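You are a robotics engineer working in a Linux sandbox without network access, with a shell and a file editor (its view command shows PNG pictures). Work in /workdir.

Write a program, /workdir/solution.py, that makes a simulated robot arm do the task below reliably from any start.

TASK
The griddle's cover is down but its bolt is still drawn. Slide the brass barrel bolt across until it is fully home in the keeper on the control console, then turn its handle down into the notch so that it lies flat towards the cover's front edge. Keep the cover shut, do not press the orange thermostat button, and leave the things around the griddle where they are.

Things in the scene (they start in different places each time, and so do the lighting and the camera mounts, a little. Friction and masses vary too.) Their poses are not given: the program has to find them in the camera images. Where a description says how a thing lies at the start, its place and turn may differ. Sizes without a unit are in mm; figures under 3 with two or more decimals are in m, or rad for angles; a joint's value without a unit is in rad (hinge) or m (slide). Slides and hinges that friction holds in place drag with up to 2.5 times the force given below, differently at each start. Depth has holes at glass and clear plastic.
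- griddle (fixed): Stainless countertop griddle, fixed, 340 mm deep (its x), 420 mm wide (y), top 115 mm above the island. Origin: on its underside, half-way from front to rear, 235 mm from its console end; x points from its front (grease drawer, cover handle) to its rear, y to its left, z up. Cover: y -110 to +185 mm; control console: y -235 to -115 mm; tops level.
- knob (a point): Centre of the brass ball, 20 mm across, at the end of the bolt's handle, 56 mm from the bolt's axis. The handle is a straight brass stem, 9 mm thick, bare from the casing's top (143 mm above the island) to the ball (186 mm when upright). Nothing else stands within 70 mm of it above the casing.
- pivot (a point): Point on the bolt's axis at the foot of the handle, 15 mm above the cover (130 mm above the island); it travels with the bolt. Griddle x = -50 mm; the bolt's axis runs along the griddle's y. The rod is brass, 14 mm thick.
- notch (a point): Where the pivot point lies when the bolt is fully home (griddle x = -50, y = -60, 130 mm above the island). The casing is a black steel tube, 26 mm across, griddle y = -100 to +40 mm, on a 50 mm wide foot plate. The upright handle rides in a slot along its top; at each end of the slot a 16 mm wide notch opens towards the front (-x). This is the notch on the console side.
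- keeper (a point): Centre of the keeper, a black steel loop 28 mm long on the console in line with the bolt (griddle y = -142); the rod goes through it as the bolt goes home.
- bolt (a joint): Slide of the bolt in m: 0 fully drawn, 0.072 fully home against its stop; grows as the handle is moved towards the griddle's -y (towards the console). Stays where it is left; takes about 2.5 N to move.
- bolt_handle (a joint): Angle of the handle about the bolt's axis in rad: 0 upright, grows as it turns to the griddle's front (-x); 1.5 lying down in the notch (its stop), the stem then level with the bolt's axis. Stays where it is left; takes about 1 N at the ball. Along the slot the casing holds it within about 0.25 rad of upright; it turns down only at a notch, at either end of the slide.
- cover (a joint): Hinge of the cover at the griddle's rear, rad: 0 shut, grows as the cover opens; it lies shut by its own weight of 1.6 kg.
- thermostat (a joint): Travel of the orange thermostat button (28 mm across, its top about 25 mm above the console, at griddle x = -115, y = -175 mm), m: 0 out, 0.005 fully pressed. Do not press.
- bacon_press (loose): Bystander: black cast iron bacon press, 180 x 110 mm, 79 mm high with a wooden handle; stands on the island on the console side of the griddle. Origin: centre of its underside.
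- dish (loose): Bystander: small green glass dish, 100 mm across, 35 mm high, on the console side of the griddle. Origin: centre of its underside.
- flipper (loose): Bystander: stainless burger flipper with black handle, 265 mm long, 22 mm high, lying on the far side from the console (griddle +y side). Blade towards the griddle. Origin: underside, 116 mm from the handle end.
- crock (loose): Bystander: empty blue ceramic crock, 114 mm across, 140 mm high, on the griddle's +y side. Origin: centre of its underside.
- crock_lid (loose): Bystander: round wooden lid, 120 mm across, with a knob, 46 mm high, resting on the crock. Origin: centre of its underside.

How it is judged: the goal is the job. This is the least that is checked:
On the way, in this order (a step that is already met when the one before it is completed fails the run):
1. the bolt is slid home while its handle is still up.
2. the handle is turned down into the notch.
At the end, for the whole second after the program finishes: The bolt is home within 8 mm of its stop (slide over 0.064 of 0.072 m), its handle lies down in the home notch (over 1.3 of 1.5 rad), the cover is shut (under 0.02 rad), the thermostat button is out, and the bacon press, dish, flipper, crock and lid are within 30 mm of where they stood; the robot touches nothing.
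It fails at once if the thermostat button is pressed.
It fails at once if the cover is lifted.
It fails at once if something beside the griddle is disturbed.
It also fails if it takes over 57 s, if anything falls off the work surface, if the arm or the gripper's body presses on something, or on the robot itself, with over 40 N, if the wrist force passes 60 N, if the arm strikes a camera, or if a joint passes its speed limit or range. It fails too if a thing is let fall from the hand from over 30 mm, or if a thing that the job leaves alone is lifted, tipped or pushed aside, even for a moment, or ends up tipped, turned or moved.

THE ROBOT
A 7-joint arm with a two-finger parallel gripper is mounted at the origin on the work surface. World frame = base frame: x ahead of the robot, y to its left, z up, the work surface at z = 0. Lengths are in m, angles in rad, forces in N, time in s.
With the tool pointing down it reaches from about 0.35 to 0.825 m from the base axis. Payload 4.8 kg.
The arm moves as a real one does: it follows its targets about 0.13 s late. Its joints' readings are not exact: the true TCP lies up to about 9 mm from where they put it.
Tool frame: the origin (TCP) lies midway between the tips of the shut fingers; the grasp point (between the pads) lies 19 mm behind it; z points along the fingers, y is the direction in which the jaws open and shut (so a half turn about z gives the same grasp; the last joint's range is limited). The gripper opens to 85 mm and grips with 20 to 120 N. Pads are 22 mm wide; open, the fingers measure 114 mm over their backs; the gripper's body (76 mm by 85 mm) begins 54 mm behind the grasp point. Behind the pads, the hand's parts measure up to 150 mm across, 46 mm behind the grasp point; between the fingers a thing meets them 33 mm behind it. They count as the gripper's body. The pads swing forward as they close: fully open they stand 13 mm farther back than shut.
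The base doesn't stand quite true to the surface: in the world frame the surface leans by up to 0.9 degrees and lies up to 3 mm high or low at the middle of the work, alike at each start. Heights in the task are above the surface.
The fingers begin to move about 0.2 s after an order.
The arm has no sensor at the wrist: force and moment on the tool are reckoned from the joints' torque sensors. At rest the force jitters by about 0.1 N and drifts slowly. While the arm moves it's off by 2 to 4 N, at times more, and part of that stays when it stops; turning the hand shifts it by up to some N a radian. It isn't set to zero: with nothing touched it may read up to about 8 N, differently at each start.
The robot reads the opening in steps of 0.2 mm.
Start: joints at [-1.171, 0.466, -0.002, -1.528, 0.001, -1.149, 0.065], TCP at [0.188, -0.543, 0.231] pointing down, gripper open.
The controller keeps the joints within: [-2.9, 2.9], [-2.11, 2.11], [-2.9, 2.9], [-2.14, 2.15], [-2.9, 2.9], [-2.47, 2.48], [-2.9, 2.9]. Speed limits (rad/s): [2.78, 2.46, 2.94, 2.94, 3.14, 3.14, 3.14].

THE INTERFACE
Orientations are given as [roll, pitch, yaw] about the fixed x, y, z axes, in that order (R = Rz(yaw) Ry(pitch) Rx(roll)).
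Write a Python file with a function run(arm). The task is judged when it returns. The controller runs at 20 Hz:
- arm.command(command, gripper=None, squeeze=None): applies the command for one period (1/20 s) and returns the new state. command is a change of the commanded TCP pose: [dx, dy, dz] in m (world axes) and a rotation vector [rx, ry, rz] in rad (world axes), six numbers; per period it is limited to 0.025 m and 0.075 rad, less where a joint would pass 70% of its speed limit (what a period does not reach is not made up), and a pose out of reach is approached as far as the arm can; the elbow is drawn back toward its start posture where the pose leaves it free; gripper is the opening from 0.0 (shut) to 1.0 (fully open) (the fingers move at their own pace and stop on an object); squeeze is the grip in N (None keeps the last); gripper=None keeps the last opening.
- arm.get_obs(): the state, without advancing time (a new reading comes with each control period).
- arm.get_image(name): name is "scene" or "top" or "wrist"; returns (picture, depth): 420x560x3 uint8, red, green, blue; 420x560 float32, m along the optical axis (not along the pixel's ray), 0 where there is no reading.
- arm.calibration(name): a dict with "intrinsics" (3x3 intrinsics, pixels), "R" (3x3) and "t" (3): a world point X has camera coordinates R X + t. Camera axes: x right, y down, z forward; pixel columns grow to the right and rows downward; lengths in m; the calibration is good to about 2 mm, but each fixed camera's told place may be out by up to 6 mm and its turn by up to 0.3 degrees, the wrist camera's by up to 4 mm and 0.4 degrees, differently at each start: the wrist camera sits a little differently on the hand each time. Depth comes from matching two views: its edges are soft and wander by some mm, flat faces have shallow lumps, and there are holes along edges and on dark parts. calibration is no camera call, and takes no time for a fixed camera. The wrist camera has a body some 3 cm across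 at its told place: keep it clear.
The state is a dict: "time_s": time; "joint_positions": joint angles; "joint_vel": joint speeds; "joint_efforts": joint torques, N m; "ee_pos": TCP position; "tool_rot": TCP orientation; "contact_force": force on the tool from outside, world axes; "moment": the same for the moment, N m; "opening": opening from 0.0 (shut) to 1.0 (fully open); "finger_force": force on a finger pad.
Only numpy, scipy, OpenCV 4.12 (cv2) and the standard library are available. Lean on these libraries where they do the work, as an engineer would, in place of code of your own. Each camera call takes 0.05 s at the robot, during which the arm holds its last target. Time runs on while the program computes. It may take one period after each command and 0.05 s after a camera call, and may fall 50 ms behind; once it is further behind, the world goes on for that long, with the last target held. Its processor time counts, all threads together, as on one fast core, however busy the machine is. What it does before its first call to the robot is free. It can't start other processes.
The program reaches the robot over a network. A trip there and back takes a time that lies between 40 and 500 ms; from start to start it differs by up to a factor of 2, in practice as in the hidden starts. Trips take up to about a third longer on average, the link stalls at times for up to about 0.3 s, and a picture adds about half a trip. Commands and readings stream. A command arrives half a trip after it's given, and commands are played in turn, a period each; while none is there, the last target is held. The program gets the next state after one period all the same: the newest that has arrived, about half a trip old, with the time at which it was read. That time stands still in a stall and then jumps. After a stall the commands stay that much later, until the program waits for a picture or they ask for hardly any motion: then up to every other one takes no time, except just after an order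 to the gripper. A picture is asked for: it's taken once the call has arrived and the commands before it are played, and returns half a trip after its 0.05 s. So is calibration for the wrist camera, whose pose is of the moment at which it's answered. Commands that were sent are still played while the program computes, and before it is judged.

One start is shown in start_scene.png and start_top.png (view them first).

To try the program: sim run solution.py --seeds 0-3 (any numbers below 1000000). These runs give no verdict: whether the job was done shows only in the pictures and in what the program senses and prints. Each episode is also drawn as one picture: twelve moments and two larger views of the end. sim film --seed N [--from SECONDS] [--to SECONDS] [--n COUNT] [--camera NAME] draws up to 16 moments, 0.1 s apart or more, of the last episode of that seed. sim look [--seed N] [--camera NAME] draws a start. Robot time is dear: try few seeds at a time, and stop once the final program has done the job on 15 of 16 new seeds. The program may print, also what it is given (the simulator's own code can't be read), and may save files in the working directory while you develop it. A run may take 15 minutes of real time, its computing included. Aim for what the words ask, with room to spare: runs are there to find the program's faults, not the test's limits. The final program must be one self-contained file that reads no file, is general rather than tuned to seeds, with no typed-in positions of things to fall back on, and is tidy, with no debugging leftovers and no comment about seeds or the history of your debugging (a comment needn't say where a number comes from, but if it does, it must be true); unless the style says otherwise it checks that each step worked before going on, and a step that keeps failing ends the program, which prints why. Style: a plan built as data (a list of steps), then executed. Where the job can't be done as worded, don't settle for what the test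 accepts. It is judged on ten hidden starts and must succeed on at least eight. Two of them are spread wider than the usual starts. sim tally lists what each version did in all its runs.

```bash
cd /workdir; ls -la; sim --help; nproc; python3 -c "import numpy, scipy, cv2; print(numpy.__version__, scipy.__version__)"
```

View /workdir/start_scene.png

View /workdir/start_top.png

```text
total 596
drwxr-xr-x  3 agent agent   4096 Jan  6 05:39 .
drwxr-xr-x 23 root  root    4096 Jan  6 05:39 ..
drwxr-xr-x  2 agent agent   4096 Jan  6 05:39 pics
-rw-r--r--  1 agent agent 303849 Jan  1  1970 start_scene.png
-rw-r--r--  1 agent agent 288027 Jan  1  1970 start_top.png
usage: sim [-h] {run,look,film,tally} ...

positional arguments:
  {run,look,film,tally}

options:
  -h, --help            show this help message and exit
4
2.3.5 1.16.1
```

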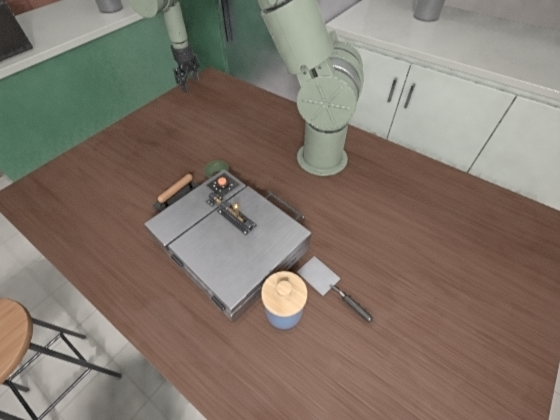

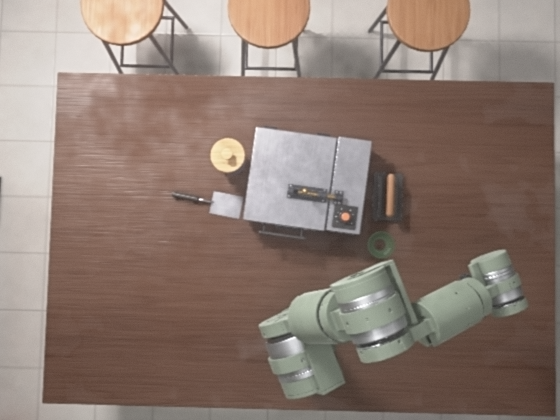

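```bash
cd /workdir; for c in run look film tally; do sim $c --help; done; ls pics; sim look --seed 1 --camera wrist
```

```text
usage: sim run [-h] [--seeds SEEDS] [--film] program

positional arguments:
  program

options:
  -h, --help     show this help message and exit
  --seeds SEEDS
  --film
usage: sim look [-h] [--seed SEED] [--camera CAMERA]

options:
  -h, --help       show this help message and exit
  --seed SEED
  --camera CAMERA
usage: sim film [-h] [--seed SEED] [--from START] [--to STOP] [--n N]
                [--camera CAMERA]

options:
  -h, --help       show this help message and exit
  --seed SEED
  --from START
  --to STOP
  --n N
  --camera CAMERA
usage: sim tally [-h] [program]

positional arguments:
  program

options:
  -h, --help  show this help message and exit
picture: /workdir/pics/look_1.png
```

View /workdir/pics/look_1.png

```bash
cd /workdir; cat > probe.py <<'E'
import numpy as np, pickle, time, os
def run(arm):
    d={}
    d['obs']=arm.get_obs()
    for n in ('top','scene','wrist'):
        d[n]=(arm.get_image(n),arm.calibration(n))
        print(n,d[n][1], arm.get_obs()['time_s'])
    print(d['obs'])
    k=0
    while os.path.exists(f'/workdir/data/p{k}.pkl'):k+=1
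    pickle.dump(d,open(f'/workdir/data/p{k}.pkl','wb'))
E
mkdir -p data; sim run probe.py --seeds 0-3; ls data
```

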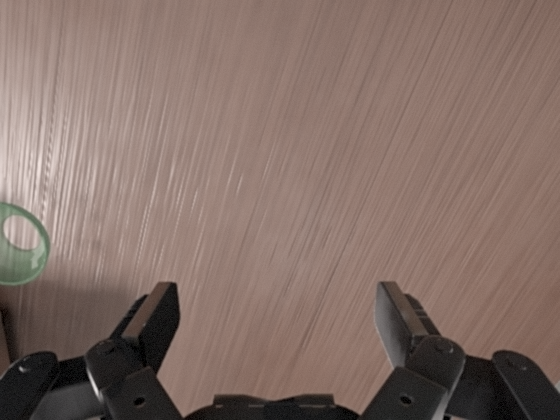

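```text
seed 0: ran (2.47 s)
  peaks (forces smoothed over 0.04 s; joint_speed as a share of its limit): {'wrist_N': 0.02, 'joint_speed': 0.0}
  printed:
    top {'intrinsics': array([[566.84569236,   0.        , 281.66859063],
           [  0.        , 566.84569236, 213.50173663],
           [  0.        ,   0.        ,   1.        ]]), 'R': array([[-0.00734728, -0.99996637,  0.00364461],
           [-0.99796692,  0.00710174, -0.06333708],
           [ 0.06330907, -0.00410256, -0.99798554]]), 't': array([0.06669262, 0.44982781, 2.10187508])} 0.225
    scene {'intrinsics': array([[315.31933972,   0.        , 278.4526851 ],
           [  0.        , 315.31933972, 210.91590825],
           [  0.        ,   0.        ,   1.        ]]), 'R': array([[-0.67583896,  0.73700448,  0.00812962],
           [ 0.58408003,  0.54226834, -0.60398309],
           [-0.44954668, -0.40344695, -0.79695567]]), 't': array([ 0.2306914 , -0.22158167,  1.34637453])} 0.575
    wrist {'intrinsics': array([[341.12987227,   0.        , 282.30742307],
           [  0.        , 341.12987227, 210.88772125],
           [  0.        ,   0.        ,   1.        ]]), 'R': array([[-9.44652856e-01, -3.28070627e-01,  8.03661365e-04],
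           [-3.10459650e-01,  8.94729934e-01,  3.21050075e-01],
           [-1.06046159e-01,  3.03031365e-01, -9.47061880e-01]]), 't': array([1.32745309e-04, 5.02473907e-01, 5.63600612e-01])} 1.075
    {'time_s': 0.0, 'joint_positions': array([-1.17060852e+00,  4.66224694e-01, -1.52375371e-03, -1.52818381e+00,
            8.60007852e-04, -1.14870426e+00,  6.46052192e-02]), 'joint_vel': array([-0.00293971, -0.00131263, -0.00232814, -0.00021442,  0.00109922,
            0.00450791,  0.00054196]), 'joint_efforts': array([-6.96272076e-01, -9.84380797e+01, -5.53543132e+00,  3.85629676e+01,
           -1.80174810e+00,  9.88953379e-02,  7.56349508e-02]), 'ee_pos': array([ 0.18828898, -0.54278738,  0.23059388]), 'tool_rot': array([-3.14159187e+00,  1.52276822e-03, -1.23689029e+00]), 'contact_force': array([ 1.50302918,  1.02549785, -1.59884594]), 'moment': array([ 0.16588389, -0.18185465,  0.03904789]), 'finger_force': 0.0, 'opening': 0.9989929742388759}
seed 1: ran (2.01 s)
  peaks (forces smoothed over 0.04 s; joint_speed as a share of its limit): {'wrist_N': 0.02, 'joint_speed': 0.0}
  printed:
    top {'intrinsics': array([[566.84569236,   0.        , 281.66859063],
           [  0.        , 566.84569236, 213.50173663],
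           [  0.        ,   0.        ,   1.        ]]), 'R': array([[-2.01653882e-02, -9.99796266e-01, -8.85421712e-04],
           [-9.97441886e-01,  2.01786316e-02, -6.85748198e-02],
           [ 6.85787154e-02, -4.99681161e-04, -9.97645583e-01]]), 't': array([0.09066917, 0.44370974, 2.12147309])} 0.15
    scene {'intrinsics': array([[315.31933972,   0.        , 278.4526851 ],
           [  0.        , 315.31933972, 210.91590825],
           [  0.        ,   0.        ,   1.        ]]), 'R': array([[-0.64487985,  0.76426269,  0.00570189],
           [ 0.60537955,  0.51534078, -0.60658015],
           [-0.46652499, -0.38771951, -0.79500189]]), 't': array([ 0.21032459, -0.23857535,  1.31432344])} 0.3417
    wrist {'intrinsics': array([[341.12987227,   0.        , 282.30742307],
           [  0.        , 341.12987227, 210.88772125],
           [  0.        ,   0.        ,   1.        ]]), 'R': array([[-9.44652848e-01, -3.28070649e-01,  8.03729159e-04],
           [-3.10459684e-01,  8.94730028e-01,  3.21049779e-01],
           [-1.06046130e-01,  3.03031063e-01, -9.47061980e-01]]), 't': array([1.35242304e-04, 5.02473840e-01, 5.63602795e-01])} 0.6583
    {'time_s': 0.0, 'joint_positions': array([-1.17060506e+00,  4.66227858e-01, -1.52856909e-03, -1.52818725e+00,
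            8.60983255e-04, -1.14869513e+00,  6.45983943e-02]), 'joint_vel': array([-0.00251332, -0.00022975,  0.00323495,  0.00230809,  0.00146524,
            0.00229461,  0.00137734]), 'joint_efforts': array([ 1.02682590e+00, -9.77723455e+01, -4.10004506e+00,  3.72461241e+01,
           -9.15571048e-01, -4.40734578e-01, -3.07171132e-03]), 'ee_pos': array([ 0.18828883, -0.54278811,  0.23059107]), 'tool_rot': array([ 3.14159234e+00,  1.52015539e-03, -1.23688472e+00]), 'contact_force': array([-0.36207625, -2.30616172, -0.44812897]), 'moment': array([-0.02227424,  0.005151  , -0.03445335]), 'finger_force': 0.0, 'opening': 0.9989929742388759}
seed 2: ran (2.07 s)
  peaks (forces smoothed over 0.04 s; joint_speed as a share of its limit): {'wrist_N': 0.02, 'joint_speed': 0.0}
  printed:
    top {'intrinsics': array([[566.84569236,   0.        , 281.66859063],
           [  0.        , 566.84569236, 213.50173663],
           [  0.        ,   0.        ,   1.        ]]), 'R': array([[ 0.01469574, -0.99972915,  0.0180462 ],
           [-0.99758178, -0.01588556, -0.06766273],
           [ 0.06793108, -0.0170082 , -0.99754503]]), 't': array([0.05630203, 0.45682309, 2.12752489])} 0.1583
    scene {'intrinsics': array([[315.31933972,   0.        , 278.4526851 ],
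           [  0.        , 315.31933972, 210.91590825],
           [  0.        ,   0.        ,   1.        ]]), 'R': array([[-0.66928372,  0.74287321, -0.01409589],
           [ 0.59043231,  0.52023539, -0.61704524],
           [-0.45105319, -0.421301  , -0.78680143]]), 't': array([ 0.25093129, -0.22751345,  1.34699111])} 0.3833
    wrist {'intrinsics': array([[341.12987227,   0.        , 282.30742307],
           [  0.        , 341.12987227, 210.88772125],
           [  0.        ,   0.        ,   1.        ]]), 'R': array([[-9.44652945e-01, -3.28070370e-01,  8.03507726e-04],
           [-3.10459454e-01,  8.94730003e-01,  3.21050072e-01],
           [-1.06045939e-01,  3.03031440e-01, -9.47061880e-01]]), 't': array([1.37446310e-04, 5.02468941e-01, 5.63604816e-01])} 0.7167
    {'time_s': 0.0, 'joint_positions': array([-1.17060042e+00,  4.66227976e-01, -1.52634832e-03, -1.52818414e+00,
            8.57226577e-04, -1.14869236e+00,  6.46006954e-02]), 'joint_vel': array([ 0.00179381,  0.00093365,  0.00183414, -0.00234017,  0.00110529,
            0.0008068 ,  0.000476  ]), 'joint_efforts': array([ 4.02087779e-01, -9.83981922e+01, -4.61172468e+00,  3.84523903e+01,
           -1.41067496e+00, -3.69476290e-02, -2.38235420e-02]), 'ee_pos': array([ 0.18829254, -0.54279004,  0.23059221]), 'tool_rot': array([ 3.14159028e+00,  1.51424551e-03, -1.23687884e+00]), 'contact_force': array([-0.12903639,  0.21349233, -1.72564243]), 'moment': array([ 0.02242195, -0.13049323, -0.0199875 ]), 'finger_force': 0.0, 'opening': 0.9989929742388759}
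seed 3: ran (2.07 s)
  peaks (forces smoothed over 0.04 s; joint_speed as a share of its limit): {'wrist_N': 0.02, 'joint_speed': 0.0}
  printed:
    top {'intrinsics': array([[566.84569236,   0.        , 281.66859063],
           [  0.        , 566.84569236, 213.50173663],
           [  0.        ,   0.        ,   1.        ]]), 'R': array([[ 2.34013345e-02, -9.99726144e-01, -1.20883451e-04],
           [-9.98519716e-01, -2.33671558e-02, -4.91157012e-02],
           [ 4.90994259e-02,  1.27007746e-03, -9.98793088e-01]]), 't': array([0.07560323, 0.43060984, 2.13452296])} 0.1667
    scene {'intrinsics': array([[315.31933972,   0.        , 278.4526851 ],
           [  0.        , 315.31933972, 210.91590825],
           [  0.        ,   0.        ,   1.        ]]), 'R': array([[-0.66409444,  0.74762871, -0.00546775],
           [ 0.59449934,  0.52361155, -0.61024707],
           [-0.45337525, -0.40851226, -0.79219229]]), 't': array([ 0.24690752, -0.22982398,  1.3420873 ])} 0.375
    wrist {'intrinsics': array([[341.12987227,   0.        , 282.30742307],
           [  0.        , 341.12987227, 210.88772125],
           [  0.        ,   0.        ,   1.        ]]), 'R': array([[-9.44652831e-01, -3.28070697e-01,  8.03806477e-04],
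           [-3.10459727e-01,  8.94730081e-01,  3.21049591e-01],
           [-1.06046153e-01,  3.03030855e-01, -9.47062043e-01]]), 't': array([1.33865649e-04, 5.02473314e-01, 5.63601643e-01])} 0.7167
    {'time_s': 0.0, 'joint_positions': array([-1.17060376e+00,  4.66227355e-01, -1.52979706e-03, -1.52818453e+00,
            8.65630500e-04, -1.14869695e+00,  6.46017842e-02]), 'joint_vel': array([ 2.71773134e-04,  1.50912457e-03, -4.88704566e-04, -1.66126377e-03,
           -3.07387710e-04, -1.69285897e-03,  9.57521376e-05]), 'joint_efforts': array([-2.95509399e-01, -9.63397649e+01, -4.92827159e+00,  3.71990999e+01,
           -1.32705666e+00,  1.90197154e-02,  8.02256786e-02]), 'ee_pos': array([ 0.18829054, -0.54278804,  0.23059216]), 'tool_rot': array([-3.14158921e+00,  1.51898907e-03, -1.23688981e+00]), 'contact_force': array([0.887951  , 0.87631856, 1.80154149]), 'moment': array([-0.01730905, -0.06748501,  0.03582896]), 'finger_force': 0.0, 'opening': 0.9989929742388759}
4 run
p0.pkl
p1.pkl
p2.pkl
p3.pkl
```

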